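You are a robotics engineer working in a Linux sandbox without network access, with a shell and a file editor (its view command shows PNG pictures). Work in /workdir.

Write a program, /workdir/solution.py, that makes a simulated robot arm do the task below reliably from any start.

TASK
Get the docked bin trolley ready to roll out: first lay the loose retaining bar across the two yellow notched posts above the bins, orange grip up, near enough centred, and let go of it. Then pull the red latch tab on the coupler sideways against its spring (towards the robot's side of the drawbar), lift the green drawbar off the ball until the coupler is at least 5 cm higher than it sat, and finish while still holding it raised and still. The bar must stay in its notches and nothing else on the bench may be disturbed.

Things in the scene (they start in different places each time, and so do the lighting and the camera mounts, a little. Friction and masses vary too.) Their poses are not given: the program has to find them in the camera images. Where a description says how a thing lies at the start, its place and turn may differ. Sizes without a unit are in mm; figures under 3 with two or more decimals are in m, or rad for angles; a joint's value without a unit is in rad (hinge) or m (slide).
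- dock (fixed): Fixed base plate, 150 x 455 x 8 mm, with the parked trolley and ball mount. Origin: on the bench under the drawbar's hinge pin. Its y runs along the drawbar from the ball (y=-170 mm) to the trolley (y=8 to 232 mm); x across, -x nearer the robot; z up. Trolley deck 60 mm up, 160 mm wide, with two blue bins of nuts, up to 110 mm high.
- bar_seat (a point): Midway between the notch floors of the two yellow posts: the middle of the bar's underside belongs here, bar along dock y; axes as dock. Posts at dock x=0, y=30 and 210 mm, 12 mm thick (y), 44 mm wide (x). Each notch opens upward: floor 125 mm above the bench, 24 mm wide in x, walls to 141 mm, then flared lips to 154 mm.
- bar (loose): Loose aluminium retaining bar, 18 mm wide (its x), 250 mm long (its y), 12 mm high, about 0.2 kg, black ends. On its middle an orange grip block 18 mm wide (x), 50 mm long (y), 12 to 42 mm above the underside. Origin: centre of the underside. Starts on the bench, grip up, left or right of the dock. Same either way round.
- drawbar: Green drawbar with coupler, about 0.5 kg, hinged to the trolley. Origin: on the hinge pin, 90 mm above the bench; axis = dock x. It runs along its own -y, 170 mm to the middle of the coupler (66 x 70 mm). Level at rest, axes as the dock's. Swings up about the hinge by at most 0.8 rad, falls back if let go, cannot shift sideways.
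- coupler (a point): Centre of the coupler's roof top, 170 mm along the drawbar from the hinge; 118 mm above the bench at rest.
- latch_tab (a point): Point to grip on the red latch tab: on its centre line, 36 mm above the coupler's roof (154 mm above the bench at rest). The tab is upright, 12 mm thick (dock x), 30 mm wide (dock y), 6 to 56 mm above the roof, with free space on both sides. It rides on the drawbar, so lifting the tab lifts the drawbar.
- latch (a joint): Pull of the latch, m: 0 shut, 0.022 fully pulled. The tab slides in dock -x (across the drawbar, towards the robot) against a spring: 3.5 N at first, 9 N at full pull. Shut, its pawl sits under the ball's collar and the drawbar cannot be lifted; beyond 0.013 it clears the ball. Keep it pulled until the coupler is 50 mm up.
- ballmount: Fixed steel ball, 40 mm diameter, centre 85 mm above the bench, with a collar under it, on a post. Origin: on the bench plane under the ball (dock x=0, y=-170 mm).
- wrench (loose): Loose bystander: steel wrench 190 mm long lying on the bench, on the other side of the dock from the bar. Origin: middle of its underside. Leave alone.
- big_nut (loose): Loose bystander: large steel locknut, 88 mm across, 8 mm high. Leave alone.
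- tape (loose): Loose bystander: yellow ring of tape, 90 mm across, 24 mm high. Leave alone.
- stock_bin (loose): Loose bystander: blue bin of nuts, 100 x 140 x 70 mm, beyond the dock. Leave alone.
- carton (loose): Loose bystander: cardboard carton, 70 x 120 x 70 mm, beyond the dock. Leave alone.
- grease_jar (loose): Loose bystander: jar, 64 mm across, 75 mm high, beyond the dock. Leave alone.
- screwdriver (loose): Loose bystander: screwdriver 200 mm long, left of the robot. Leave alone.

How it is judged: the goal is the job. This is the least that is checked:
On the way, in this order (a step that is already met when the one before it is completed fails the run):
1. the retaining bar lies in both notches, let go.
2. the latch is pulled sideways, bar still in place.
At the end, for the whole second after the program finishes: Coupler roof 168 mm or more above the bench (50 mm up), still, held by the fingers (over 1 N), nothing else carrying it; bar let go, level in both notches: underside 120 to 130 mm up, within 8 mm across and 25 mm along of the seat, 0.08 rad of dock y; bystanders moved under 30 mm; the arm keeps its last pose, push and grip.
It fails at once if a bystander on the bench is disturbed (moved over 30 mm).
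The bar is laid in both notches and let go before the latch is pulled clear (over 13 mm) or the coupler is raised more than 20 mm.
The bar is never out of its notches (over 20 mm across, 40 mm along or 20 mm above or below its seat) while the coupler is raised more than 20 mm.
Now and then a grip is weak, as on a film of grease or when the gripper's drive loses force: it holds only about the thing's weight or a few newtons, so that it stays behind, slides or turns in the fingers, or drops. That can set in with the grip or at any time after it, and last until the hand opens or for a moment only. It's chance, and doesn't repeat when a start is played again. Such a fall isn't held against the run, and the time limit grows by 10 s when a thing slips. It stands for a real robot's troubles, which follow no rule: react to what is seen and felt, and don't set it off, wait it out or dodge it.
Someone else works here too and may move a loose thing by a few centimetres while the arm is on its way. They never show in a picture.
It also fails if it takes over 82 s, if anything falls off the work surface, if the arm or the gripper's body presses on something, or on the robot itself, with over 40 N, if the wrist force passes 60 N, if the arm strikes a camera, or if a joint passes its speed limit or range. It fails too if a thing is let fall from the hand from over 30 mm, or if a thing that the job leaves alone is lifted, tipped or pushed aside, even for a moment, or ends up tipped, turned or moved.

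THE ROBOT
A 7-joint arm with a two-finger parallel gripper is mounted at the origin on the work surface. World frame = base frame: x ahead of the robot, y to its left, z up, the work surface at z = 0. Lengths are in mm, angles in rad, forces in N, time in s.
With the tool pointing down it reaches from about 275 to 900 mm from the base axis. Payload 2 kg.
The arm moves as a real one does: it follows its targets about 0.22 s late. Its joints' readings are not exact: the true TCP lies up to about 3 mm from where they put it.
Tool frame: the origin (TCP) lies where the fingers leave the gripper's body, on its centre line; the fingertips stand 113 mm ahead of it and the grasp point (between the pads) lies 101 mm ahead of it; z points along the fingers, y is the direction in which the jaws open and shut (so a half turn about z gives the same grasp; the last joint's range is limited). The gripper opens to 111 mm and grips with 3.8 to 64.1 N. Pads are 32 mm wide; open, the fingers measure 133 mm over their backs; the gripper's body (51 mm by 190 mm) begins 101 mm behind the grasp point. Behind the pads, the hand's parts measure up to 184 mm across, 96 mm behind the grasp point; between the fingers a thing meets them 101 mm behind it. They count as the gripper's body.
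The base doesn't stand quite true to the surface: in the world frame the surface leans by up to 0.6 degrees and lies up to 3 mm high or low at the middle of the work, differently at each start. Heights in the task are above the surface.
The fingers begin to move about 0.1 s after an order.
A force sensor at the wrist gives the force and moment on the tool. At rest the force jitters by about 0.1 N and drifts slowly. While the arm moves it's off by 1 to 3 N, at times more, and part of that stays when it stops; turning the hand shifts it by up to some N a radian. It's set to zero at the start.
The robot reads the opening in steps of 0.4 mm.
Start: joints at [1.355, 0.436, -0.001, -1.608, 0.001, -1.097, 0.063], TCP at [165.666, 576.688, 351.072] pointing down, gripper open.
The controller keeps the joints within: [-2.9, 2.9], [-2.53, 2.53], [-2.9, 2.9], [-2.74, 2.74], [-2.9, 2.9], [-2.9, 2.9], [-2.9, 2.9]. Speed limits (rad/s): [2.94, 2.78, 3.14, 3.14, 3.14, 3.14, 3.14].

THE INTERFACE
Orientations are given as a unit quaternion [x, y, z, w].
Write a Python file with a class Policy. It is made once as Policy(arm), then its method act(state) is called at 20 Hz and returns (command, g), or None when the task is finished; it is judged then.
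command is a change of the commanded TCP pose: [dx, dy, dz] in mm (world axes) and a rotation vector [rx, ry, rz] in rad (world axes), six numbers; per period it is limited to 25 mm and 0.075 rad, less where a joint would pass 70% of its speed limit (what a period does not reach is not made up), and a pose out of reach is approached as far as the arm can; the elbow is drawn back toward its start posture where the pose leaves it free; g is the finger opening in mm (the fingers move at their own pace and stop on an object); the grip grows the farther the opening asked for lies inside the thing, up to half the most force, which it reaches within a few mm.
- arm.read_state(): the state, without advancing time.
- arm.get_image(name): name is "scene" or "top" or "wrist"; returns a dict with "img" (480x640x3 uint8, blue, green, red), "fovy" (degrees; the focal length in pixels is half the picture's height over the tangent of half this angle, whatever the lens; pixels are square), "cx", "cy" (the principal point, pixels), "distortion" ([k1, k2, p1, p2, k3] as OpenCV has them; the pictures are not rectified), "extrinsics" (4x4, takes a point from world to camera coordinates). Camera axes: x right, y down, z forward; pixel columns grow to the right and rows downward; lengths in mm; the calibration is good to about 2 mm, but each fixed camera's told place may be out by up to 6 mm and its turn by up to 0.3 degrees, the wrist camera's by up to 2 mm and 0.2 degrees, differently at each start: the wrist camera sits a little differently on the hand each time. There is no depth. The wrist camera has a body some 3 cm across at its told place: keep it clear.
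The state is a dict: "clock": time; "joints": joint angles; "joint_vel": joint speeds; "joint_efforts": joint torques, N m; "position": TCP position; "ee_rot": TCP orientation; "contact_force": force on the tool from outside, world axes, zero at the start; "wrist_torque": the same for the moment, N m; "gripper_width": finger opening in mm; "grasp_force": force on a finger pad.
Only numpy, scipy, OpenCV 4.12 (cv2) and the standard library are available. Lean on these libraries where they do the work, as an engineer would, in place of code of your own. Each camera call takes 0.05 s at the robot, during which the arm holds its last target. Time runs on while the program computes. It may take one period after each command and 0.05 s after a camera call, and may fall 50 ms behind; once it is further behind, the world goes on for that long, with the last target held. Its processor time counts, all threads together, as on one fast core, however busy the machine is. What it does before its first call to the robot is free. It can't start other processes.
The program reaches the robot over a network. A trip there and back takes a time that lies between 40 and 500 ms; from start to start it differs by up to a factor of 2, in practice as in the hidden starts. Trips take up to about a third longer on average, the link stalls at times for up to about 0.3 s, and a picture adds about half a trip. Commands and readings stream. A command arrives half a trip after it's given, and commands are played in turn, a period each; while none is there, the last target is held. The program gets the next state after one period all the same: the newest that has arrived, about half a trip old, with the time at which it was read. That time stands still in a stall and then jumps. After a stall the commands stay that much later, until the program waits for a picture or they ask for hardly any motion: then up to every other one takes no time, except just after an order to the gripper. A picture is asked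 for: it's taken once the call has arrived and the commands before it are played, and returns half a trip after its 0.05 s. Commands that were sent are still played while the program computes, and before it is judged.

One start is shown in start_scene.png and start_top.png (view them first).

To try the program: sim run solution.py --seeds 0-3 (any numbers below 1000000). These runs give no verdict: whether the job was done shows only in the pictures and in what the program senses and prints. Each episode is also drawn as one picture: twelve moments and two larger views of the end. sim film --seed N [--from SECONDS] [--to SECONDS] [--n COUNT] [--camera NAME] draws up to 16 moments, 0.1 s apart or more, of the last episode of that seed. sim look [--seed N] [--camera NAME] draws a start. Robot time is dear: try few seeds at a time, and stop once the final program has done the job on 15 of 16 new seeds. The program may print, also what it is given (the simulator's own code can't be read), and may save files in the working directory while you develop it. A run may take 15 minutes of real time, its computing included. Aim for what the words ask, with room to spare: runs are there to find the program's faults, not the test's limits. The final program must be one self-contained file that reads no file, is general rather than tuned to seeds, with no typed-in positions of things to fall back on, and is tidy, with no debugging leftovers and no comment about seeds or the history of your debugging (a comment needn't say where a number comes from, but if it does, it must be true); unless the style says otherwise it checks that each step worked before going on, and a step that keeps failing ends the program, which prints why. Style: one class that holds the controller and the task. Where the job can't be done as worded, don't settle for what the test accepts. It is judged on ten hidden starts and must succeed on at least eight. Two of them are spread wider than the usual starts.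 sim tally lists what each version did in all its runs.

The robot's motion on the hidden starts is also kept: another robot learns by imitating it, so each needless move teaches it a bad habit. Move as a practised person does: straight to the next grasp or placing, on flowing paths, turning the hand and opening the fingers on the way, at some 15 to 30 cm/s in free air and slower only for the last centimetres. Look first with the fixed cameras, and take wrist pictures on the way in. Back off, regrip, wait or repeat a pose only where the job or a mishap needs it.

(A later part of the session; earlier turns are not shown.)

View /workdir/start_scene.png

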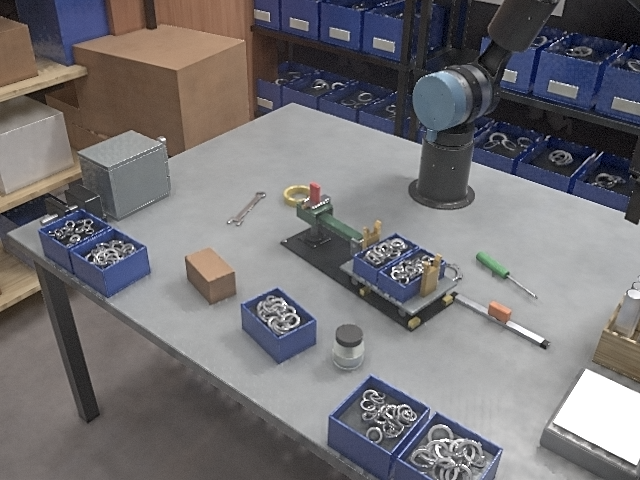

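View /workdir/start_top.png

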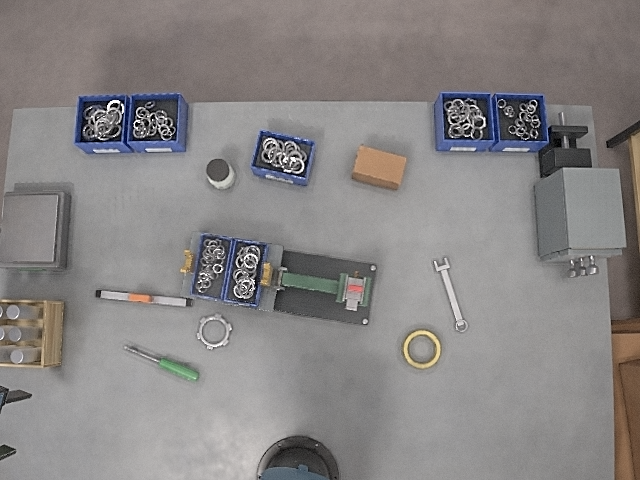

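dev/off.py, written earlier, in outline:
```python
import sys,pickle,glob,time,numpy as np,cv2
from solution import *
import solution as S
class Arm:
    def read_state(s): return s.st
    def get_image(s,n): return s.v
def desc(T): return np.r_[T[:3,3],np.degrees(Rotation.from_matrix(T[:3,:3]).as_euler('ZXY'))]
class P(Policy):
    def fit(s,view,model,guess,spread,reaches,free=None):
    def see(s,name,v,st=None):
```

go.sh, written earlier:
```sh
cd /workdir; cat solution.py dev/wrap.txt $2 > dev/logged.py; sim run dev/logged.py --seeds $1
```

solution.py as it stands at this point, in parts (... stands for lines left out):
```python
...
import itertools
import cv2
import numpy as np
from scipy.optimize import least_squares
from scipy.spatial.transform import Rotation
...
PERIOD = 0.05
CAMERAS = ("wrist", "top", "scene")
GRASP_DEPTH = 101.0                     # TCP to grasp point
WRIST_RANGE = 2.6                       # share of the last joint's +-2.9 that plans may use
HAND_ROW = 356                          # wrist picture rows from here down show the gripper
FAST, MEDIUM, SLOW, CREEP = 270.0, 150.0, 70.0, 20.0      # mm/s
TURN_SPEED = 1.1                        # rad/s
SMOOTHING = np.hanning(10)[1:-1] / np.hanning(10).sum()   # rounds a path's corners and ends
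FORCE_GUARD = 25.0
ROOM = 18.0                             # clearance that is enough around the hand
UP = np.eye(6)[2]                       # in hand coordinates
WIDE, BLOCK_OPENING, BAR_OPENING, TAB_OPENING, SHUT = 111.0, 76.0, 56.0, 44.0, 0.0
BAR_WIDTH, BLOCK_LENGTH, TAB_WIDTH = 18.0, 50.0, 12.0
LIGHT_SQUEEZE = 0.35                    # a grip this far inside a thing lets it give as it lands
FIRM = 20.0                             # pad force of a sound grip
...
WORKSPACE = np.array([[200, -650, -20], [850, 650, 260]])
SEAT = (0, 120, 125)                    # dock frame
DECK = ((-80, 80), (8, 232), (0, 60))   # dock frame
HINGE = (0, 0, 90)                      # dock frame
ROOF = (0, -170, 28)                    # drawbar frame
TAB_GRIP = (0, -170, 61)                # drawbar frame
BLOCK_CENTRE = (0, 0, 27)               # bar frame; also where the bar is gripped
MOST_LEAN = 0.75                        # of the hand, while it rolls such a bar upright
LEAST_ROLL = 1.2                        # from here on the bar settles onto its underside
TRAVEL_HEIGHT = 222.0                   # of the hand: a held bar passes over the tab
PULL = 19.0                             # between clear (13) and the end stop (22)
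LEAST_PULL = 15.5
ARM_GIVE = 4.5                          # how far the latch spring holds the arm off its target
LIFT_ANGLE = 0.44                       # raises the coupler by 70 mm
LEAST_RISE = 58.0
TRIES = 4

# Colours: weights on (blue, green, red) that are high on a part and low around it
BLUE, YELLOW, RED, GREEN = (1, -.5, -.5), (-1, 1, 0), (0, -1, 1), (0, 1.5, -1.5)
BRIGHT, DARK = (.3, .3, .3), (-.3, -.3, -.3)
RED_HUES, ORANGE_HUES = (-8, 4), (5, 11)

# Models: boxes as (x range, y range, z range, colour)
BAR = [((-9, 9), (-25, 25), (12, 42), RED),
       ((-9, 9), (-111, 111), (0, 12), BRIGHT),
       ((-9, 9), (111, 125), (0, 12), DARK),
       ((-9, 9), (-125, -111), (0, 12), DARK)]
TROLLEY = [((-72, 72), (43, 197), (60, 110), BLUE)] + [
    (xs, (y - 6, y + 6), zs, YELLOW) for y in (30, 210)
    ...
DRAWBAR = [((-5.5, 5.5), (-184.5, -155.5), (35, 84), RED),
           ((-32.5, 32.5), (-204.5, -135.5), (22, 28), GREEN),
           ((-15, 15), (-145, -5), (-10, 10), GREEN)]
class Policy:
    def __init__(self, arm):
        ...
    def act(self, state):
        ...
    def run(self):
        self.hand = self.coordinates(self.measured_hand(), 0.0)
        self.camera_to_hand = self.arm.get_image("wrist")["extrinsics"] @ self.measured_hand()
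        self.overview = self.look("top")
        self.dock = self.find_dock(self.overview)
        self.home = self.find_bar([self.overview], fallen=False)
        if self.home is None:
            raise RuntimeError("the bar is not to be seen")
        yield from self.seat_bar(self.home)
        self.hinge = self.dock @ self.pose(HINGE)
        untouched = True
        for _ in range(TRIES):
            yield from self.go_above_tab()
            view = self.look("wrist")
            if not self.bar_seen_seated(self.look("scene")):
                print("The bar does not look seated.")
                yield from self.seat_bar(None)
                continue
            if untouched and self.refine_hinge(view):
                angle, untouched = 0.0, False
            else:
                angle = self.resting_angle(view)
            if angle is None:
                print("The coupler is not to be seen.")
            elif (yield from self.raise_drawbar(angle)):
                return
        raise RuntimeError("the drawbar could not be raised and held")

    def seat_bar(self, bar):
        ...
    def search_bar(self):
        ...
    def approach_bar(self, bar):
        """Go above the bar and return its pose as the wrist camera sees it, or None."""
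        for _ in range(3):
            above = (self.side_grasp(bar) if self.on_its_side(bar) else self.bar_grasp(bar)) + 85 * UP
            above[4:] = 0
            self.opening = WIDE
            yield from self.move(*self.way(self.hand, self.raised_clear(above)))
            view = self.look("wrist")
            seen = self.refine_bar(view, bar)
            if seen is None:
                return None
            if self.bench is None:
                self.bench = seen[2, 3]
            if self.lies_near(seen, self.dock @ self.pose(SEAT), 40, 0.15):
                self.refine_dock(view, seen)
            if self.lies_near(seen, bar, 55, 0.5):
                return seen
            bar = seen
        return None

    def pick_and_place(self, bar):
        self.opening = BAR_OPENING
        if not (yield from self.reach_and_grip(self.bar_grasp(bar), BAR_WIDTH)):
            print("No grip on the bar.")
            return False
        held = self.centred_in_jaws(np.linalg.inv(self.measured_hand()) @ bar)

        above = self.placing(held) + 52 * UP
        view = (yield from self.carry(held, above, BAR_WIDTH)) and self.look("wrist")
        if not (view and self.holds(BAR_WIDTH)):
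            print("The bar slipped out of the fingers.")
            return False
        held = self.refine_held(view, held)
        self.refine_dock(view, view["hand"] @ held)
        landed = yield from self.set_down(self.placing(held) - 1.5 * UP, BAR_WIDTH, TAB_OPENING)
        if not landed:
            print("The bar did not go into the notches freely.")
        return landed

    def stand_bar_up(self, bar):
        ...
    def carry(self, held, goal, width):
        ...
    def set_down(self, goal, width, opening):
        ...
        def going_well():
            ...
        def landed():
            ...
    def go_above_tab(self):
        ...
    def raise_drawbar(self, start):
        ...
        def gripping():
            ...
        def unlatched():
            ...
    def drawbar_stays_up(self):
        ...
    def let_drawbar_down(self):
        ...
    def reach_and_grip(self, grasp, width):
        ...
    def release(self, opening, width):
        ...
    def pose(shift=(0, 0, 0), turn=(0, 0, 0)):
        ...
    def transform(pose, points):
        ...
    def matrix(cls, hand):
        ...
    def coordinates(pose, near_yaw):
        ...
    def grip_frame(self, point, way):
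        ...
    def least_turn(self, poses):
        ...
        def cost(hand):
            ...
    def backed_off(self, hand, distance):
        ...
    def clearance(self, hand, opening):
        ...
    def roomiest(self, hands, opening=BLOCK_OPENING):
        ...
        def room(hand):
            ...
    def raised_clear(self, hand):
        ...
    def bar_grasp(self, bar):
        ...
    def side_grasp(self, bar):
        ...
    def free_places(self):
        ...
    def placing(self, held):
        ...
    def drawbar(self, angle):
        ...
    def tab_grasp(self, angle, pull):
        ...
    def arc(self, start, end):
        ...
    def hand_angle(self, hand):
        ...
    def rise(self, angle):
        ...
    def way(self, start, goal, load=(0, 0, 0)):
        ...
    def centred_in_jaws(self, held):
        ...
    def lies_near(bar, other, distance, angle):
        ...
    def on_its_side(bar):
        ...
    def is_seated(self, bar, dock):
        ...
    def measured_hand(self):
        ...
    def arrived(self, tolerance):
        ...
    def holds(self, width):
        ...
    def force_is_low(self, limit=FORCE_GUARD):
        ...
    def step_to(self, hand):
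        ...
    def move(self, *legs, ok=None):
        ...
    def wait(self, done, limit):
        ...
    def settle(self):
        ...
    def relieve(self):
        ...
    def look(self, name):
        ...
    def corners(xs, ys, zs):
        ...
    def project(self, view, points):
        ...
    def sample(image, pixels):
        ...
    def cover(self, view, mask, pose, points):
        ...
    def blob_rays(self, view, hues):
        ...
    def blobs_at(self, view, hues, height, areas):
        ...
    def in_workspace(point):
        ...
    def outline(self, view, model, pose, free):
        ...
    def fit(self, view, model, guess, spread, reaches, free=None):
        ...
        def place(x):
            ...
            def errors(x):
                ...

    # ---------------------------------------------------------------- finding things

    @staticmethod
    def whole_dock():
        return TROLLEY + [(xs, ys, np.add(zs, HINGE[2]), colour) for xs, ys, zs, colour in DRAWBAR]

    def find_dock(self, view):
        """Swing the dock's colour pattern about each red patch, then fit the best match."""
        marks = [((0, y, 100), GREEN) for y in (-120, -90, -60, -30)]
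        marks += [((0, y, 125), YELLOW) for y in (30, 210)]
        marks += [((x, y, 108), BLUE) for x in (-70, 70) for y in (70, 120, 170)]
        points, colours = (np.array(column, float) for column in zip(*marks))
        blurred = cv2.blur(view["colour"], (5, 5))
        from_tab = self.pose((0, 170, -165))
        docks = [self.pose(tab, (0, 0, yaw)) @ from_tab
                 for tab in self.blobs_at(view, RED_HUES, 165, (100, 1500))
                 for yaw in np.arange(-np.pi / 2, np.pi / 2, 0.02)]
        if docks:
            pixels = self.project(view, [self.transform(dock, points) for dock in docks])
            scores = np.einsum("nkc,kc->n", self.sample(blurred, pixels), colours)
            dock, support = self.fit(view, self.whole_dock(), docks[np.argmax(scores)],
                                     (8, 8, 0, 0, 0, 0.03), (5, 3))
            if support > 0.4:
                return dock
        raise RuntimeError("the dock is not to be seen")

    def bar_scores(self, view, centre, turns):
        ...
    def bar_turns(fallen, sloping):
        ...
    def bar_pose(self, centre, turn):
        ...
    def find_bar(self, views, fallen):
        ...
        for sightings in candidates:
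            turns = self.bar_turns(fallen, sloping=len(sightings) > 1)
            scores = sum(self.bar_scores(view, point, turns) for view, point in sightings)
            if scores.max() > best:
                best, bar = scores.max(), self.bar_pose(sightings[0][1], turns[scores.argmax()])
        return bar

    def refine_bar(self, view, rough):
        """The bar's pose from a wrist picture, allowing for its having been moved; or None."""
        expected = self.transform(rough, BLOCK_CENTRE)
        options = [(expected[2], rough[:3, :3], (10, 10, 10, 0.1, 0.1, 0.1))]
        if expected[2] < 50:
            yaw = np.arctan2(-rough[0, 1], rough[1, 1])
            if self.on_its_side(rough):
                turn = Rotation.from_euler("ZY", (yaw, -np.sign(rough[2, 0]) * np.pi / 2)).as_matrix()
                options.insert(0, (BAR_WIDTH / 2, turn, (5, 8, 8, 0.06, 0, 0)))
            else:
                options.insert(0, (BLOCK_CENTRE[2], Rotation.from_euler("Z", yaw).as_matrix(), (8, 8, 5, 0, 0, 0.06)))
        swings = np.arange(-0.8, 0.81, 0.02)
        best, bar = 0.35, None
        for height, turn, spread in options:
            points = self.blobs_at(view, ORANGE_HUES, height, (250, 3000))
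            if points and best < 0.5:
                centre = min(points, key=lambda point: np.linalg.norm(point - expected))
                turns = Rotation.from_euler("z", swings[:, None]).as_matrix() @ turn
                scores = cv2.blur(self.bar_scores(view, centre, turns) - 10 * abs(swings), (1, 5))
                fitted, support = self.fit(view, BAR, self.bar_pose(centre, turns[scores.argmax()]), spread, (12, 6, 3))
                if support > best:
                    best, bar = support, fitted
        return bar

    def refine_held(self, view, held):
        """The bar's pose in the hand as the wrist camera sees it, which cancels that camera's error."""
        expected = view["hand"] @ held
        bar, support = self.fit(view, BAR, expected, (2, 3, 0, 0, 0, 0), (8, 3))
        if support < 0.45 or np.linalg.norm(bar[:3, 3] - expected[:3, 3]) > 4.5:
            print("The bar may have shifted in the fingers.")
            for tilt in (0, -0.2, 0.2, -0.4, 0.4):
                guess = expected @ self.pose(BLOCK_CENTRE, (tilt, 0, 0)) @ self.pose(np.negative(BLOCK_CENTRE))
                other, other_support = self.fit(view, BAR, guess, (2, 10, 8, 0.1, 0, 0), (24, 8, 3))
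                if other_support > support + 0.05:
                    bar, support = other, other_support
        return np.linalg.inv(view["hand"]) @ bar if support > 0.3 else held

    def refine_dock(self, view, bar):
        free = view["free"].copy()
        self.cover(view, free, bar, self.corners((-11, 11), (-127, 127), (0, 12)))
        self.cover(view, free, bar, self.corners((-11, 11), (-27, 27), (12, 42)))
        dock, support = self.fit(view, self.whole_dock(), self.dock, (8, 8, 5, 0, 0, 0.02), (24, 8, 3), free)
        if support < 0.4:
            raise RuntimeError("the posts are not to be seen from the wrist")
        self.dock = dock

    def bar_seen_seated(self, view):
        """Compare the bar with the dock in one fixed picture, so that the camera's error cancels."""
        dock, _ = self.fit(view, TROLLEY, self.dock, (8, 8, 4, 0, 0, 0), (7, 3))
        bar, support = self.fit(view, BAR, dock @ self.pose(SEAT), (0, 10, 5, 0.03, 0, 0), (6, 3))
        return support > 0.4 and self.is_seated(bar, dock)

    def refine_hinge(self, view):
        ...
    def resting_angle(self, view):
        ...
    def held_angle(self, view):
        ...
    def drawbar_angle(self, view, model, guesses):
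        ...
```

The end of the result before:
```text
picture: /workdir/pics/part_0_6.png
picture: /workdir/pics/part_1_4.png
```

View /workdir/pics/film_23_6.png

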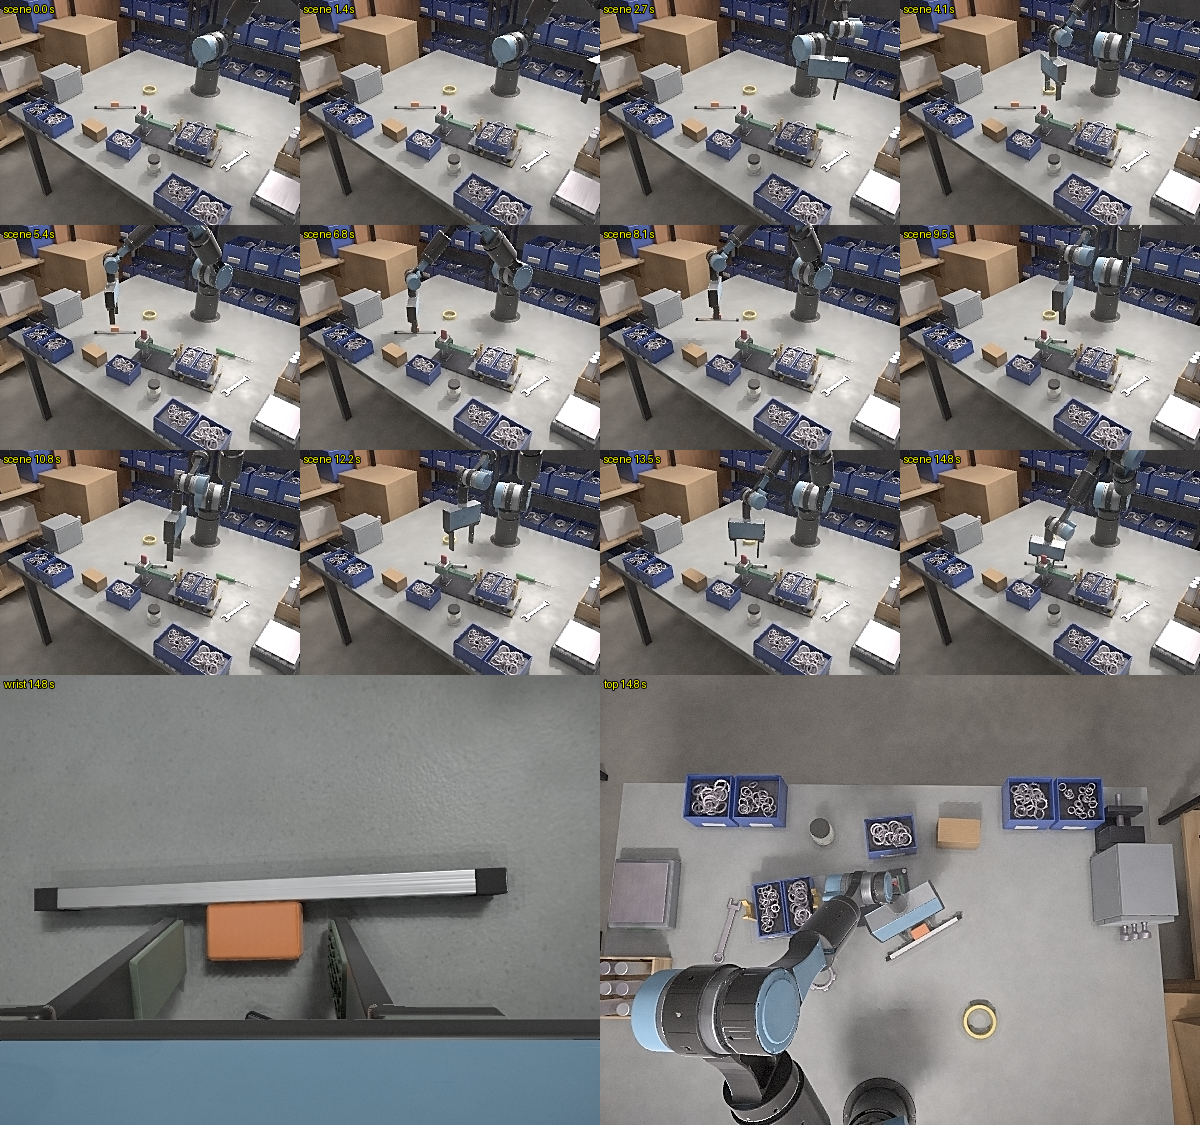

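```bash
cd /workdir; python3 - <<'E'
exec(open('dev/ed.py').read())
between("BAR = [","TROLLEY =",'''BLOCK = ((-8.7, 8.7), (-24.5, 24.5), (14, 42), RED)
BLOCK_TOP = ((-8.7, 8.7), (-24, 24), (42, 42), ORANGE)
CAPS = [((-9, 9), ys, (0, 12), DARK) for ys in ((111, 125.5), (-125.5, -111))]
''')
rep("BRIGHT, DARK =","ORANGE, BRIGHT, DARK = (-1, 0, .3), (.3, .3, .3), (-.3, -.3, -.3)\n#")
rep("\n# (.3, .3, .3), (-.3, -.3, -.3)","")
rep('''    def find_dock(''','''    def bar_model(self, bar, block=BLOCK):
        """Of the aluminium only the upper face is used: its flanks mirror what lies around."""
        if self.on_its_side(bar):
            face = (np.copysign(9, bar[2, 0]),) * 2, (-111, 111), (0.2, 11.8)
        else:
            face = (-8.8, 8.8), (-111, 111), (12, 12)
        return [block, face + (BRIGHT,)] + CAPS

    def find_dock(''')
between("        swings = np.arange(-0.8","    def refine_held",'''        swings = np.arange(-0.8, 0.81, 0.02)
        best, bar = 0.35, None
        for height, turn, spread in options:
            points = self.blobs_at(view, ORANGE_HUES, height, (250, 3000))
            if not points:
                continue
            centre = min(points, key=lambda point: np.linalg.norm(point - expected))
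            turns = Rotation.from_euler("z", swings[:, None]).as_matrix() @ turn
            scores = cv2.blur(self.bar_scores(view, centre, turns) - 10 * abs(swings), (1, 5))
            for guess in (self.bar_pose(centre, turns[scores.argmax()]), self.bar_pose(centre, turn)):
                fitted, support = self.fit(view, self.bar_model(guess), guess, spread, (12, 6, 3))
                lowest = self.transform(fitted, self.corners((-9, 9), (-125, 125), (0, 12)))[:, 2].min()
                if support > best and lowest > -15:
                    best, bar = support, fitted
                if best > 0.6:
                    return bar
        return bar

''')
s=s.replace("self.fit(view, BAR, dock @","self.fit(view, self.bar_model(dock), dock @")
s=s.replace("self.fit(view, BAR, expected","self.fit(view, model, expected").replace("self.fit(view, BAR, guess","self.fit(view, model, guess")
rep('''        expected = view["hand"] @ held
''','''        expected = view["hand"] @ held
        model = self.bar_model(expected, BLOCK_TOP)
''')
save()
E
sed -n 48,60p solution.py; cd dev; cat > t8.py <<'E'
from off import *
P.verbose=False
files=sorted(glob.glob('../data/r_*'))[1:]
for f in files:
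    d=pickle.load(open(f,'rb'));p=P(Arm());p.camera_to_hand=d['c2h'];seen=set()
    for i,who,m,g,T,sup in d['fits']:
        if who=='refine_bar' and i not in seen:
            seen.add(i);V=p.see(*d['pics'][i][:3]);mm=p.bar_model(g)
            T1,s1=p.fit(V,mm,g,(5,8,8,.06,0,0) if p.on_its_side(g) else (8,8,5,0,0,.06),(12,6,3))
            T2,s2=p.fit(V,mm,g,(10,10,10,.1,.1,.1),(12,6,3))
            print(f[-12:-4],i,'old',desc(T),'%.2f'%sup,'new-old',desc(np.linalg.inv(T)@T1)[:3],'%.2f'%s1,'free',desc(np.linalg.inv(T1)@T2).round(1),'%.2f'%s2)
print()
for f in files:
    d=pickle.load(open(f,'rb'));p=P(Arm());p.camera_to_hand=d['c2h'];seen=set()
    for i,who,m,g,T,sup in d['fits']:
        if who=='refine_held' and i not in seen:
            seen.add(i);V=p.see(*d['pics'][i][:3]);mm=p.bar_model(g,BLOCK_TOP)
            T1,s1=p.fit(V,mm,g,(2,3,0,0,0,0),(8,3));T2,s2=p.fit(V,mm,g,(2,10,8,.1,0,0),(16,8,3))
            print(f[-12:-4],'old',desc(np.linalg.inv(g)@T)[:2],'new',desc(np.linalg.inv(g)@T1)[:2],'%.2f'%s1,'free',desc(np.linalg.inv(g)@T2).round(1),'%.2f'%s2)
        if who=='bar_seen_seated' and len(m)==4:
            V=p.see(*d['pics'][i][:3]);T1,s1=p.fit(V,p.bar_model(g),g,(0,10,5,.03,0,0),(6,3));print('        seated',desc(np.linalg.inv(g)@T1),'%.2f %.2f'%(s1,sup))
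E
python3 t8.py
```

View /workdir/pics/part_1_4.png

```text

# Colours: weights on (blue, green, red) that are high on a part and low around it
BLUE, YELLOW, RED, GREEN = (1, -.5, -.5), (-1, 1, 0), (0, -1, 1), (0, 1.5, -1.5)
ORANGE, BRIGHT, DARK = (-1, 0, .3), (.3, .3, .3), (-.3, -.3, -.3)
RED_HUES, ORANGE_HUES = (-8, 4), (5, 11)

# Models: boxes as (x range, y range, z range, colour)
BLOCK = ((-8.7, 8.7), (-24.5, 24.5), (14, 42), RED)
BLOCK_TOP = ((-8.7, 8.7), (-24, 24), (42, 42), ORANGE)
CAPS = [((-9, 9), ys, (0, 12), DARK) for ys in ((111, 125.5), (-125.5, -111))]
TROLLEY = [((-72, 72), (43, 197), (60, 110), BLUE)] + [
    (xs, (y - 6, y + 6), zs, YELLOW) for y in (30, 210)
    for xs, zs in (((-22, 22), (60, 125)), ((-25, -17), (148, 153)), ((17, 25), (148, 153)))]
7089_728 1 old [545.68 354.82  -3.21 164.91   0.     0.  ] 0.92 new-old [0.05 0.12 0.69] 0.99 free [-0.4 -0.1 -1.9  0.1 -1.6  0.6] 1.00
7310_953 1 old [461.73 358.46  -4.57  50.64   0.     0.  ] 0.69 new-old [ 0.45 -0.3   0.15] 0.86 free [-1.3  0.4 -2.1 -0.7  2.7  1.7] 0.90
7312_462 1 old [558.67 345.73  -4.96 172.48   0.     0.  ] 0.72 new-old [-0.6   0.36  0.84] 0.93 free [ 0.6 -0.6 -6.  -0.3 -3.8  0.1] 0.90
7314_708 1 old [ 367.62 -325.04   -3.7   128.48    0.      0.  ] 0.87 new-old [-0.08  0.31  0.88] 0.89 free [ 0.1 -0.1 -1.4 -0.  -1.   0. ] 0.88
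7338_728 1 old [545.67 354.87  -3.2  164.9    0.     0.  ] 0.92 new-old [0.03 0.16 0.68] 0.99 free [-0.4 -0.1 -1.9  0.1 -1.6  0.6] 1.00
7338_728 5 old [545.55 354.73  -2.68 164.37   0.35  -2.8 ] 0.73 new-old [-1.95  0.54 11.64] 0.71 free [  1.4  -2.2 -13.6  -0.6  -8.6  -0.6] 0.84
7420_752 1 old [ 518.76 -398.25   -2.36   63.5     0.      0.  ] 0.89 new-old [-0.31  0.43  0.61] 0.92 free [ 0.4 -0.5 -5.5 -0.2 -3.8  0.1] 0.93
7420_752 5 old [ 475.86 -311.74   11.97  108.74    3.94  -94.59] 0.83 new-old [-3.61  0.56  0.79] 0.86 free [-2.3  0.2 -0.1  0.6 -0.   1.3] 0.82
17421_14 1 old [ 533.13 -316.14   -0.62   39.14    0.      0.  ] 0.91 new-old [-0.37  0.39  0.72] 0.93 free [ 0.5 -0.4 -4.8 -0.3 -3.5 -0.1] 0.95
17421_14 5 old [404.89  24.42   8.61  10.66  10.22  98.13] 0.69 new-old [10.04 -2.55 -0.91] 0.65 free [-3.1  0.7  1.2 -4.  -1.2 -2.2] 0.77
7444_224 1 old [ 523.15 -342.62   -9.18   -1.56    0.      0.  ] 0.93 new-old [ 0.06 -0.15  0.58] 0.98 free [ 0.1  0.1 -1.7 -0.   1.2 -0.4] 0.98
7444_224 5 old [ 464.37 -184.66    0.37   26.04    0.      0.  ] 0.27 new-old [-0.29  0.8  -5.73] 0.21 free [ 5.8  0.4  1.1  1.9 -3.6 -9.8] 0.26
7444_224 9 old [ 466.68 -192.62   -6.62  148.09    0.      0.  ] 0.12 new-old [-1.2  -0.64  0.68] 0.14 free [ 0.4  0.5  1.   0.9  2.9 12.4] 0.16
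7444_224 13 old [ 468.84 -193.89  -13.79    2.48    0.      0.  ] 0.21 new-old [ 1.21  2.51 11.28] 0.33 free [  2.8  -1.9  -6.3  -2.1   4.5 -16.4] 0.29
7444_224 17 old [ 458.41 -190.72   -1.17  126.26    0.      0.  ] 0.09 new-old [-1.61  0.31  0.23] 0.08 free [  0.4   5.8   0.8   0.6 -16.7  -9.3] 0.12
7444_224 21 old [ 462.28 -191.19    2.93    4.93    0.      0.  ] 0.23 new-old [ 1.23 -0.13 -3.81] 0.23 free [-3.2 -1.1 14.1  1.5 10.2  0.8] 0.24
7450_248 1 old [ 429.21 -296.51   -5.37   55.45    0.      0.  ] 0.86 new-old [-0.24  0.42  0.65] 0.92 free [ 0.3 -0.4 -4.9 -0.2 -3.2  0.2] 0.90
7450_248 5 old [ 418.66 -298.71    4.73   97.84    0.      0.  ] 0.10 new-old [-0.46  0.04 -1.84] 0.12 free [ -1.3   3.9 -14.2   1.   -5.5   4.2] 0.16
7450_248 9 old [ 415.44 -296.7     1.31   61.39    0.      0.  ] 0.24 new-old [-0.67 -0.36 -3.12] 0.22 free [-7.4 -3.  21.3 -4.9 14.8 15.4] 0.43
17701_14 1 old [ 533.13 -316.14   -0.62   39.14    0.      0.  ] 0.91 new-old [-0.37  0.39  0.72] 0.93 free [ 0.5 -0.4 -4.8 -0.3 -3.5 -0.1] 0.95
7701_248 1 old [ 429.21 -296.51   -5.37   55.45    0.      0.  ] 0.86 new-old [-0.24  0.42  0.65] 0.92 free [ 0.3 -0.4 -4.9 -0.2 -3.2  0.2] 0.90
7703_224 1 old [ 523.15 -342.64   -9.15   -1.6     0.      0.  ] 0.95 new-old [ 0.05 -0.08  0.74] 0.98 free [ 0.1  0.2 -2.3 -0.   1.8 -0.5] 0.98
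7705_752 1 old [ 518.73 -398.33   -2.27   63.55    0.      0.  ] 0.93 new-old [-0.26  0.39  0.68] 0.93 free [ 0.4 -0.6 -5.7 -0.2 -3.9  0.1] 0.92
7777_224 1 old [ 523.15 -342.64   -9.15   -1.6     0.      0.  ] 0.95 new-old [ 0.05 -0.08  0.74] 0.98 free [ 0.1  0.2 -2.3 -0.   1.8 -0.5] 0.98
7777_224 5 old [ 548.43 -285.55    1.4     3.25    0.     90.  ] 0.70 new-old [-0.43 -0.08 -0.57] 0.79 free [ 3.2 -0.4 -1.5 -1.7 -0.5  3.5] 0.78
7777_224 6 old [ 395.85 -466.61   -9.56   22.21    0.      0.  ] 0.93 new-old [-0.15  0.4   0.96] 0.92 free [ 0.1 -0.3 -4.1 -0.1 -2.7  0.3] 0.92
7781_752 1 old [ 518.73 -398.33   -2.27   63.55    0.      0.  ] 0.93 new-old [-0.26  0.39  0.68] 0.93 free [ 0.4 -0.6 -5.7 -0.2 -3.9  0.1] 0.92
7781_752 5 old [ 487.5  -296.55    5.08   80.89    0.    -90.  ] 0.68 new-old [ 1.97  0.06 -0.16] 0.80 free [-6.7 -0.1 -2.5 -6.6  2.1 -1.8] 0.95
7781_752 6 old [ 397.12 -476.91   -1.62   21.93    0.      0.  ] 0.78 new-old [-0.58  0.43  0.75] 0.92 free [ 0.6 -0.4 -2.9 -0.3 -2.4 -0.6] 0.94
7803_248 1 old [ 429.21 -296.51   -5.37   55.45    0.      0.  ] 0.86 new-old [-0.24  0.42  0.65] 0.92 free [ 0.3 -0.4 -4.9 -0.2 -3.2  0.2] 0.90
7803_248 5 old [ 417.13 -279.62    4.56   81.77    0.    -90.  ] 0.12 new-old [ 1.6   0.61 -0.07] 0.14 free [-1.2 -0.6 -0.1  0.1  1.1  3.2] 0.11
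7803_248 9 old [ 417.86 -279.79    7.9    79.46    0.    -90.  ] 0.16 new-old [ 4.31  1.39 -0.35] 0.16 free [-1.6 -0.7 -0.9  0.2  0.5 -2.4] 0.20
7803_248 13 old [ 431.37 -283.87    3.81   51.21    0.    -90.  ] 0.70 new-old [-0.44 -0.14 -0.74] 0.82 free [-8.5 -0.5 -3.3  5.5 -1.9 -1.9] 0.84
7803_248 14 old [ 418.1  -279.14    2.24   82.82    0.    -90.  ] 0.14 new-old [ 2.79  1.07 -0.98] 0.12 free [ 0.1 -0.   0.8  3.5 -1.2  3.1] 0.12
7803_248 18 old [ 415.33 -305.64    1.96   59.72    0.      0.  ] 0.27 new-old [ 1.75 -0.33 -3.86] 0.29 free [-12.2  -0.5  12.1  -4.6   6.8  17.7] 0.50
7803_248 22 old [ 430.16 -286.11    5.1    51.02    0.    -90.  ] 0.58 new-old [-0.03  0.15 -1.34] 0.94 free [-0.7 -0.2  0.3 -0.6 -0.2  2.3] 0.93
7803_248 23 old [ 508.17 -419.     -6.29  -22.78    0.      0.  ] 0.71 new-old [ 0.65 -0.25  0.51] 0.97 free [-0.6  0.4 -3.6 -0.4  3.3  0.7] 1.00

7310_953 old [-1.47  1.33] new [-1.59  1.53] 0.81 free [-1.7  1.5 -1.  -0.  -0.   0. ] 0.85
        seated [ 0.    0.24 -0.98  0.    0.68 -0.  ] 0.77 0.68
7312_462 old [ 0.33 -0.41] new [ 0.4  -0.74] 0.86 free [ 0.7 -1.9 -8.4 -0.  -3.6 -0. ] 0.94
        seated [ 0.   -0.68 -2.39 -0.    0.39  0.  ] 0.63 0.83
7314_708 old [-0.33 -1.13] new [-0.27 -1.15] 0.94 free [-0.2 -1.2 -0.2  0.   0.4 -0. ] 0.96
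        seated [ 0.   -0.65 -0.24  0.    0.69 -0.  ] 0.66 0.66
7338_728 old [-0.61 -0.67] new [-0.42 -0.82] 0.80 free [-0.9 -0.   0.4  0.  -2.8  0. ] 0.85
        seated [ 0.   -2.82 -1.61 -0.    0.79 -0.  ] 0.64 0.79
17701_14 old [-0.33 -0.01] new [-0.39  0.11] 0.79 free [-0.3 -0.6 -5.7  0.  -3.1 -0. ] 0.79
        seated [ 0.    0.34  1.56 -0.    0.33 -0.  ] 0.83 0.67
7701_248 old [ 0.64 -0.11] new [ 0.75 -0.25] 0.82 free [ 0.8 -0.1  0.5  0.   0.9 -0. ] 0.96
        seated [ 0.    0.4  -3.33  0.    1.1   0.  ] 0.56 0.79
7703_224 old [0.27 1.1 ] new [0.41 1.27] 0.93 free [ 0.2  1.6 -2.6  0.   1.   0. ] 0.83
        seated [-0.    0.99  0.33 -0.    0.69 -0.  ] 0.67 0.65
7705_752 old [ 0.35 -0.36] new [ 0.18 -0.46] 0.75 free [ 0.7 -1.5 -8.1 -0.  -3.   0. ] 0.86
        seated [ 0.   -0.7   1.32 -0.    0.25 -0.  ] 0.83 0.69
7777_224 old [-0.89  0.14] new [-0.9   0.35] 0.82 free [-0.9  0.3 -1.   0.  -0.7  0. ] 0.81
        seated [ 0.   -1.59  0.9  -0.    0.78  0.  ] 0.68 0.67
7781_752 old [ 0.32 -0.09] new [ 0.13 -0.05] 0.85 free [ 0.5 -0.9 -7.  -0.  -2.9 -0. ] 0.89
        seated [ 0.    0.28  1.73 -0.    0.23  0.  ] 0.83 0.74
7803_248 old [-0.88  1.1 ] new [-0.71  1.12] 0.81 free [-1.1  2.1 -7.5 -0.   3.3  0. ] 0.78
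        seated [-0.    1.35 -2.87 -0.    0.39  0.  ] 0.69 0.82
```

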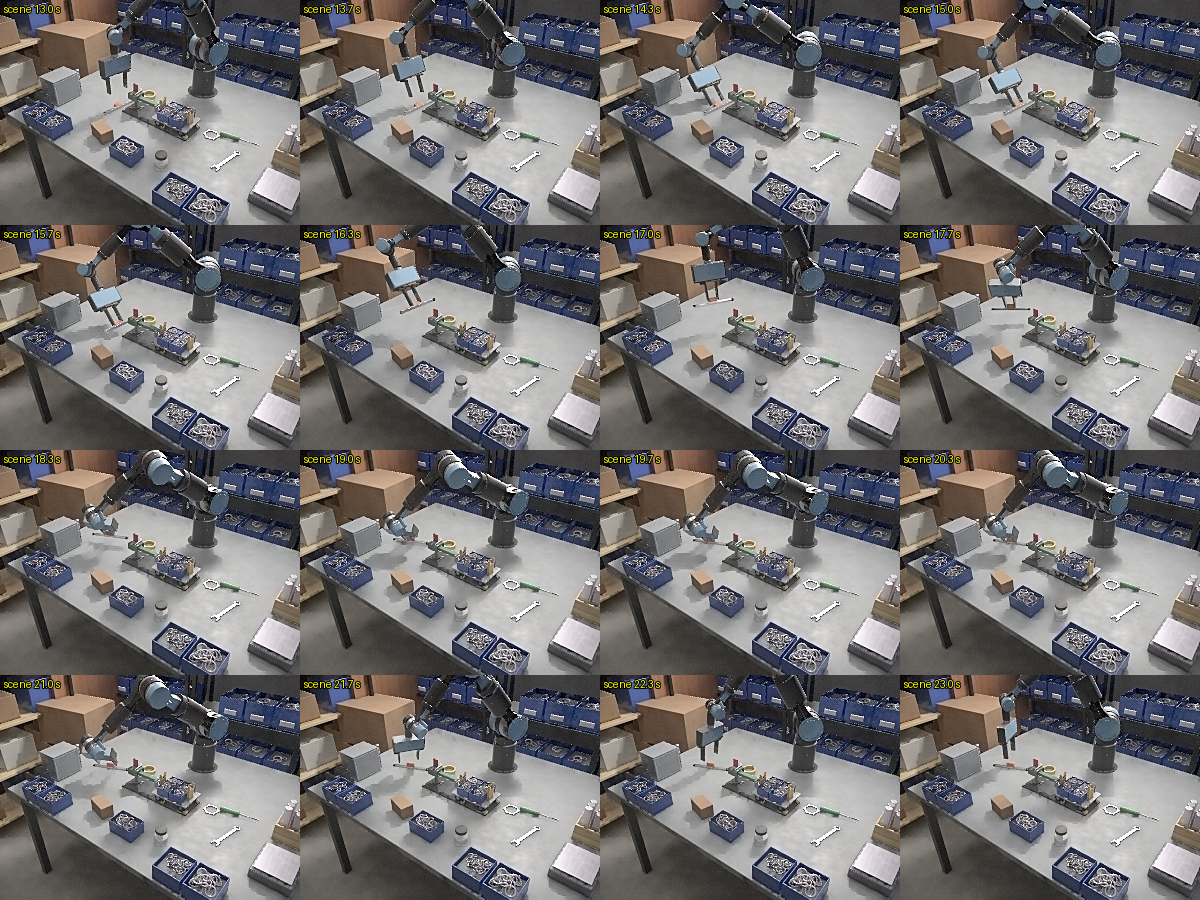

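```bash
cd /workdir; python3 - <<'E'
exec(open('dev/ed.py').read())
between("    def refine_held","    def refine_dock",'''    def refine_held(self, view, held):
        """The bar's pose in the hand as the wrist camera sees it, which cancels that camera's error.

        One picture shows a slide or tilt only roughly, so just large ones are believed;
        the eased grip takes up the small ones as the bar lands.
        """
        expected = view["hand"] @ held
        model = self.bar_model(expected, BLOCK_TOP)
        bar, support = self.fit(view, model, expected, (2, 3, 0, 0, 0, 0), (8, 3))
        for tilt in (0,) if support > 0.7 else (0, -0.2, 0.2, -0.4, 0.4):
            guess = expected @ self.pose(BLOCK_CENTRE, (tilt, 0, 0)) @ self.pose(np.negative(BLOCK_CENTRE))
            shifted, its_support = self.fit(view, model, guess, (2, 10, 8, 0.1, 0, 0), (20, 8, 3))
            if its_support > max(support, 0.55) and not self.lies_near(shifted, expected, 11, 0.11):
                bar, support = shifted, its_support
        return np.linalg.inv(view["hand"]) @ bar if support > 0.35 else held

''')
rep("and lowest > -15:","and lowest > floor:")
rep('''        best, bar = 0.35, None
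''','''        floor = -15 if self.bench is None else min(self.bench, self.dock[2, 3]) - 7
        best, bar = 0.35, None
''')
rep("self.placing(held) - 1.5 * UP","self.placing(held) - 0.8 * UP")
save()
E
cat > dev/slip.txt <<'E'
_L=Policy
class Policy(_L):
    n=0;m=0;left=None;left2=None
    def act(s,st):
        c=super().act(st)
        if c is None: return c
        r=np.random.default_rng()
        if s.log[-1][3]=='carry/move' and s.left is None:
            s.n+=1
            if s.n==25: s.left=int(r.integers(2,6));print('BAR SLIDE',s.left)
        if s.left:
            s.left-=1;return c[0],18.02
        if s.log[-1][3]=='raise_drawbar/move' and s.left2 is None and abs(s.hand[5])>s.__dict__.setdefault('when',r.uniform(.1,.4)):
            s.left2=int(r.choice([3,5,12]));s.o=r.choice([12.0,13.0]);print('TAB SLIP',s.hand[5],s.left2,s.o)
        if s.left2:
            s.left2-=1;return c[0],s.o
        return c
E
bash dev/go.sh 8-11 dev/slip.txt
```

```text
seed 8: ran (48.38 s, 0.21 s of it while the program computed)
  peaks (forces smoothed over 0.04 s; joint_speed as a share of its limit): {'wrist_N': 13.7, 'joint_speed': 0.55}; upsets: ['bar was moved 16 mm at 4.8 s']
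  printed:
      0.8 #0 find_dock        [553.6 113.7   0.  -11.    0.    0. ] d [ 0.3  0.4  0.  -0.1  0.   0. ] sup 0.83
      5.4 #1 refine_bar       [ 563.9 -272.5   -3.4   45.8    0.     0. ] d [-1.1 -0.8 -3.4 -1.2  0.   0. ] sup 0.91
    BAR SLIDE 4
    The bar slipped out of the fingers.
     13.0 #5 refine_bar       [ 560.5 -200.8    5.3   72.8    0.   -90. ] d [-3.7  2.4 -2.2  0.   0.6 -0. ] sup 0.99
    The bar lies on its side.
     19.0 release F [ 1.   0.2 -5. ] grip 9.9 lag [-0.1  0.3  2.7]
     22.6 #6 refine_bar       [ 435.5 -405.8   -3.1   44.6    0.     0. ] d [-0.8 -0.3 -3.1 -1.6  0.   0. ] sup 0.90
     28.5 #7 refine_held      [573.1 226.2 185.2  -9.9   0.1   0. ] d [ 0.2 -0.   0.  -0.   0.  -0. ] sup 0.65
     28.5 #7 refine_held      [573.6 225.4 180.5  -9.9  -0.7   0. ] d [ 0.7 -0.8 -4.7 -0.  -0.8 -0. ] sup 0.80
     28.5 #7 refine_held      [573.6 225.1 178.7  -9.9  -1.5   0. ] d [ 0.8  5.6 -6.   0.   9.9 -0. ] sup 0.83
     28.5 #7 refine_held      [575.9 233.8 185.4  -9.9  11.4   0. ] d [ 1.6  2.4 -0.8 -0.  -0.1  0. ] sup 0.71
     28.5 #7 refine_held      [566.4 188.4 164.2  -9.8 -51.4   0.1] d [  0.  -16.8 -32.2   0.  -28.5  -0. ] sup 0.33
     28.5 #7 refine_held      [575.8 233.8 188.2  -9.9  12.3   0.1] d [  1.5  -2.1   1.9   0.  -10.7   0. ] sup 0.70
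     28.5 #7 refine_dock      [554.  114.7  -4.6 -10.9   0.    0. ] d [ 0.2  1.  -4.6  0.2  0.   0. ] sup 0.86
     30.1 release F [2.3 0.7 1.2] grip 13.1 lag [ 0.3 -0.3  2.7]
     33.2 #9 bar_seen_seated  [552.4 112.   -7.9 -10.9   0.    0. ] d [-1.  -3.  -3.3  0.   0.   0. ] sup 0.49
     33.2 #9 bar_seen_seated  [574.7 228.  119.5 -10.9  -0.2   0. ] d [ 0.  -1.9  2.4  0.  -0.2  0. ] sup 0.83
     33.2 #8 refine_hinge     [553.9 113.9  86.3 -10.8   0.    0. ] d [ 0.1 -0.8  1.   0.   0.   0. ] sup 0.70
    TAB SLIP 0.2630239785039315 5 13.0
     37.4 up F [  6.9 -10.3   4.8] pull 20.8
     37.8 #10 drawbar_angle    [553.6 113.3  86.6 -10.8 -25.8   0. ] d [-0.2 -0.7 -0.  -0.  -0.6 -0. ] sup 0.34
     37.8 #10 drawbar_angle    [553.6 112.9  86.7 -10.8 -25.7  -0. ] d [-0.2 -1.1  0.  -0.  -6.3 -0. ] sup 0.27
    The tab slipped in the fingers.
     38.2 #11 drawbar_angle    [553.6 113.3  86.6 -10.8 -25.9   0. ] d [-0.2 -0.7  0.   0.  -0.7 -0. ] sup 0.36
     38.2 #11 drawbar_angle    [553.5 112.5  86.8 -10.8 -25.7   0. ] d [-0.1 -1.5  0.  -0.  -6.3  0. ] sup 0.26
     39.1 release F [ 4.  -4.8  0. ] grip 32.1 lag [-4.6  0.1  0.7]
     41.4 #13 bar_seen_seated  [552.  111.7  -8.2 -10.9   0.    0. ] d [-1.4 -3.4 -3.5  0.   0.   0. ] sup 0.50
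     41.4 #13 bar_seen_seated  [574.2 227.6 119.1 -10.9  -0.3   0. ] d [ 0.  -2.   2.3  0.  -0.3  0. ] sup 0.83
     41.4 #12 drawbar_angle    [552.3 116.2  86.3 -10.8  -3.2  -0. ] d [-2.   2.   0.   0.  -3.2  0. ] sup 0.43
     41.4 #12 drawbar_angle    [552.3 116.1  86.2 -10.8  -3.3  -0. ] d [-2.   1.9  0.   0.   1.  -0. ] sup 0.44
     41.4 #12 drawbar_angle    [552.2 115.8  86.1 -10.8  -3.7   0. ] d [-2.   1.6  0.  -0.   4.9 -0. ] sup 0.44
     41.4 #12 drawbar_angle    [549.9 115.7  86.1 -10.8 -14.1  -0. ] d [-4.3  1.  -0.  -0.  -1.2  0. ] sup 0.31
     41.4 #12 drawbar_angle    [550.5 115.4  86.  -10.8 -14.1  -0. ] d [-3.6  0.9  0.   0.   3.1 -0. ] sup 0.20
     45.5 up F [ 6.9 -8.9  5.2] pull 20.3
     45.9 #14 drawbar_angle    [553.  112.8  86.9 -10.8 -22.8   0. ] d [-0.7 -1.4  0.  -0.   2.4 -0. ] sup 0.69
     45.9 #14 drawbar_angle    [552.9 112.6  86.8 -10.8 -22.9   0. ] d [-0.7 -1.5  0.  -0.  -3.5  0. ] sup 0.68
     46.9 #15 drawbar_angle    [553.1 112.8  86.9 -10.8 -22.8  -0. ] d [-0.6 -1.3  0.   0.   2.4  0. ] sup 0.69
     46.9 #15 drawbar_angle    [553.  112.7  86.8 -10.8 -23.    0. ] d [-0.7 -1.5  0.   0.  -3.5  0. ] sup 0.68
    end 46.4 /workdir/data/r_1799217982_347.pkl
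seed 9: ran (22.27 s, 0.11 s of it while the program computed)
  peaks (forces smoothed over 0.04 s; joint_speed as a share of its limit): {'wrist_N': 13.55, 'joint_speed': 0.27}; upsets: ['bar was moved 22 mm at 4.7 s']
  printed:
      0.7 #0 find_dock        [597.5  62.6   0.  -12.2   0.    0. ] d [ 0.2  2.   0.  -0.1  0.   0. ] sup 0.84
      5.4 #1 refine_bar       [ 485.6 -362.7   -4.3  163.4    0.     0. ] d [-0.2 -0.3 -4.3  1.8  0.   0. ] sup 0.84
    BAR SLIDE 3
     11.0 #2 refine_held      [621.6 166.9 186.  167.9  -0.    0. ] d [-2.5  2.4  0.   0.   0.   0. ] sup 0.66
     11.0 #2 refine_held      [620.9 170.1 178.2 167.9   2.7   0. ] d [-1.2 -0.5 -7.8  0.   2.7  0. ] sup 0.84
     11.0 #2 refine_held      [620.9 170.1 177.9 167.9   2.5   0. ] d [-1.2  6.5 -7.5  0.  14.  -0. ] sup 0.84
     11.0 #2 refine_held      [621.  170.  178.3 167.9   2.8   0. ] d [-1.2 -7.4 -6.9  0.  -8.6  0. ] sup 0.80
     11.0 #2 refine_held      [625.9 179.4 196.1 167.9 -23.7   0. ] d [-4.1 -3.2  7.3  0.  -0.7 -0. ] sup 0.38
     11.0 #2 refine_held      [618.  162.4 173.5 167.9  11.8   0. ] d [  0.1  -8.4 -12.3  -0.  -11.1   0. ] sup 0.76
     11.0 #2 refine_dock      [594.   59.7  -5.6 -12.2   0.    0. ] d [-2.8 -3.6 -5.6 -0.   0.   0. ] sup 0.86
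     12.7 release F [ 0.3 -1.1 -0. ] grip 12.9 lag [-0.   1.7  2.3]
     16.0 #4 bar_seen_seated  [585.6  61.4  -7.7 -12.2   0.    0. ] d [-8.5 -0.  -2.1  0.   0.   0. ] sup 0.61
     16.0 #4 bar_seen_seated  [610.8 178.1 115.4 -12.2   0.2   0. ] d [-0.  -0.6 -1.9 -0.   0.2  0. ] sup 0.68
     16.0 #3 refine_hinge     [593.   56.9  85.7 -12.2   0.    0. ] d [-0.3 -2.9  1.2 -0.   0.   0. ] sup 0.61
    TAB SLIP -0.2076505093452092 12 13.0
     20.3 up F [ 7.1 -7.8  1.9] pull 20.6
     20.8 #5 drawbar_angle    [593.9  56.3  85.9 -12.2 -25.5   0. ] d [ 1.  -0.5  0.   0.  -0.5 -0. ] sup 0.86
     20.8 #5 drawbar_angle    [593.9  56.2  85.9 -12.2 -25.5  -0. ] d [ 1.  -0.5  0.   0.  -6.2  0. ] sup 0.87
    end 20.3 /workdir/data/r_1799217958_14.pkl
seed 10: ran (33.55 s, 0.05 s of it while the program computed)
  peaks (forces smoothed over 0.04 s; joint_speed as a share of its limit): {'wrist_N': 16.74, 'joint_speed': 0.48}
  printed:
      0.5 #0 find_dock        [538.1   3.2   0.  -10.1   0.    0. ] d [ 0.5  1.6  0.  -0.3  0.   0. ] sup 0.85
      2.6 #1 refine_bar       [482.1 401.8  -1.6  39.9   0.    0. ] d [ 0.3  1.7 -1.6  2.1  0.   0. ] sup 0.99
    BAR SLIDE 5
    The bar slipped out of the fingers.
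      9.6 #5 refine_bar       [512.4 359.6   7.6  36.5   0.   90. ] d [ 1.4 -0.4 -0.  -0.  -1.  -0. ] sup 0.84
    The bar lies on its side.
     16.2 release F [ 1.5  0.7 -1.4] grip 10.2 lag [ 0.  -0.2  2.9]
     19.6 #6 refine_bar       [560.4 404.6  -1.7  -0.1   0.    0. ] d [-0.9 -1.9 -1.7  2.2  0.   0. ] sup 0.91
     24.0 #7 refine_held      [561.  126.3 183.7 -10.1  -0.1  -0. ] d [ 1.5  0.5  0.   0.   0.  -0. ] sup 0.79
     24.0 #7 refine_held      [561.1 126.  181.3 -10.1  -1.3  -0. ] d [ 1.6  0.2 -2.4  0.  -1.2  0. ] sup 0.82
     24.0 #7 refine_dock      [540.8   1.4  -3.  -10.    0.    0. ] d [ 3.  -1.3 -3.   0.1  0.   0. ] sup 0.82
     25.4 release F [-0.4  0.6 -0.8] grip 13.1 lag [-0.1 -0.1  2.9]
     28.1 #9 bar_seen_seated  [534.3   4.6  -5.6 -10.    0.    0. ] d [-7.   2.  -2.7 -0.   0.   0. ] sup 0.59
     28.1 #9 bar_seen_seated  [554.9 121.5 120.  -10.    0.3   0. ] d [ 0.  -1.3  0.7 -0.   0.3  0. ] sup 0.71
     28.1 #8 refine_hinge     [540.1   1.1  88.  -10.    0.    0. ] d [-0.6 -0.4  1.   0.   0.   0. ] sup 0.73
    TAB SLIP 0.15227704018648663 3 12.0
     31.8 up F [  7.1 -11.3   4.8] pull 20.4
     32.2 #10 drawbar_angle    [540.4  -0.2  88.6 -10.  -25.4   0. ] d [ 0.5 -1.3  0.  -0.  -0.4 -0. ] sup 0.71
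     32.2 #10 drawbar_angle    [540.7  -0.   88.4 -10.  -25.2   0. ] d [ 0.7 -1.1  0.  -0.  -5.9 -0. ] sup 0.72
    end 31.8 /workdir/data/r_1799217969_352.pkl
seed 11: ran (19.62 s)
  peaks (forces smoothed over 0.04 s; joint_speed as a share of its limit): {'wrist_N': 17.32, 'joint_speed': 0.26}
  printed:
      0.4 #0 find_dock        [496.6  46.1   0.  -13.3   0.    0. ] d [ 0.1 -0.5  0.  -0.   0.   0. ] sup 0.90
      5.0 #1 refine_bar       [ 568.  -336.1   -6.7  115.6    0.     0. ] d [-0.   0.1 -6.7 -1.3  0.   0. ] sup 0.88
    BAR SLIDE 2
     10.0 #2 refine_held      [526.  158.  184.4 166.1  -0.1   0.1] d [-0.8 -1.4  0.   0.   0.  -0. ] sup 0.81
     10.0 #2 refine_held      [525.9 158.4 181.8 166.1  -0.8   0.1] d [-0.5 -1.8 -2.5  0.  -0.6 -0. ] sup 0.80
     10.0 #2 refine_dock      [507.7  45.   -8.8 -13.4   0.    0. ] d [11.   1.5 -8.8 -0.1  0.   0. ] sup 0.82
     11.5 release F [ 0.6 -0.7 -2. ] grip 13.2 lag [0.  0.4 2.7]
     14.2 #4 bar_seen_seated  [495.5  37.4  -9.1 -13.4   0.    0. ] d [-10.1 -10.2  -0.2   0.    0.    0. ] sup 0.58
     14.2 #4 bar_seen_seated  [523.5 154.8 116.3 -13.4  -0.3   0. ] d [ 0.   0.7  0.4  0.  -0.3  0. ] sup 0.86
     14.2 #3 refine_hinge     [505.4  41.2  82.7 -13.5   0.    0. ] d [-1.3 -4.3  1.6 -0.1  0.   0. ] sup 0.62
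    TAB SLIP -0.3460065154108982 3 12.0
     18.0 up F [  5.8 -10.8   5. ] pull 21.1
     18.3 #5 drawbar_angle    [506.3  40.4  83.  -13.5 -24.7   0. ] d [ 1.1 -0.6  0.   0.   0.2  0. ] sup 0.63
     18.3 #5 drawbar_angle    [506.3  40.3  82.9 -13.5 -24.6   0. ] d [ 1.1 -0.7  0.   0.  -5.5 -0. ] sup 0.63
    end 18.0 /workdir/data/r_1799217954_401.pkl
seed 8 drawn, picture: /workdir/pics/film_27_8.png
seed 9 drawn, picture: /workdir/pics/film_27_9.png
seed 10 drawn, picture: /workdir/pics/film_27_10.png
seed 11 drawn, picture: /workdir/pics/film_27_11.png
4 run
```

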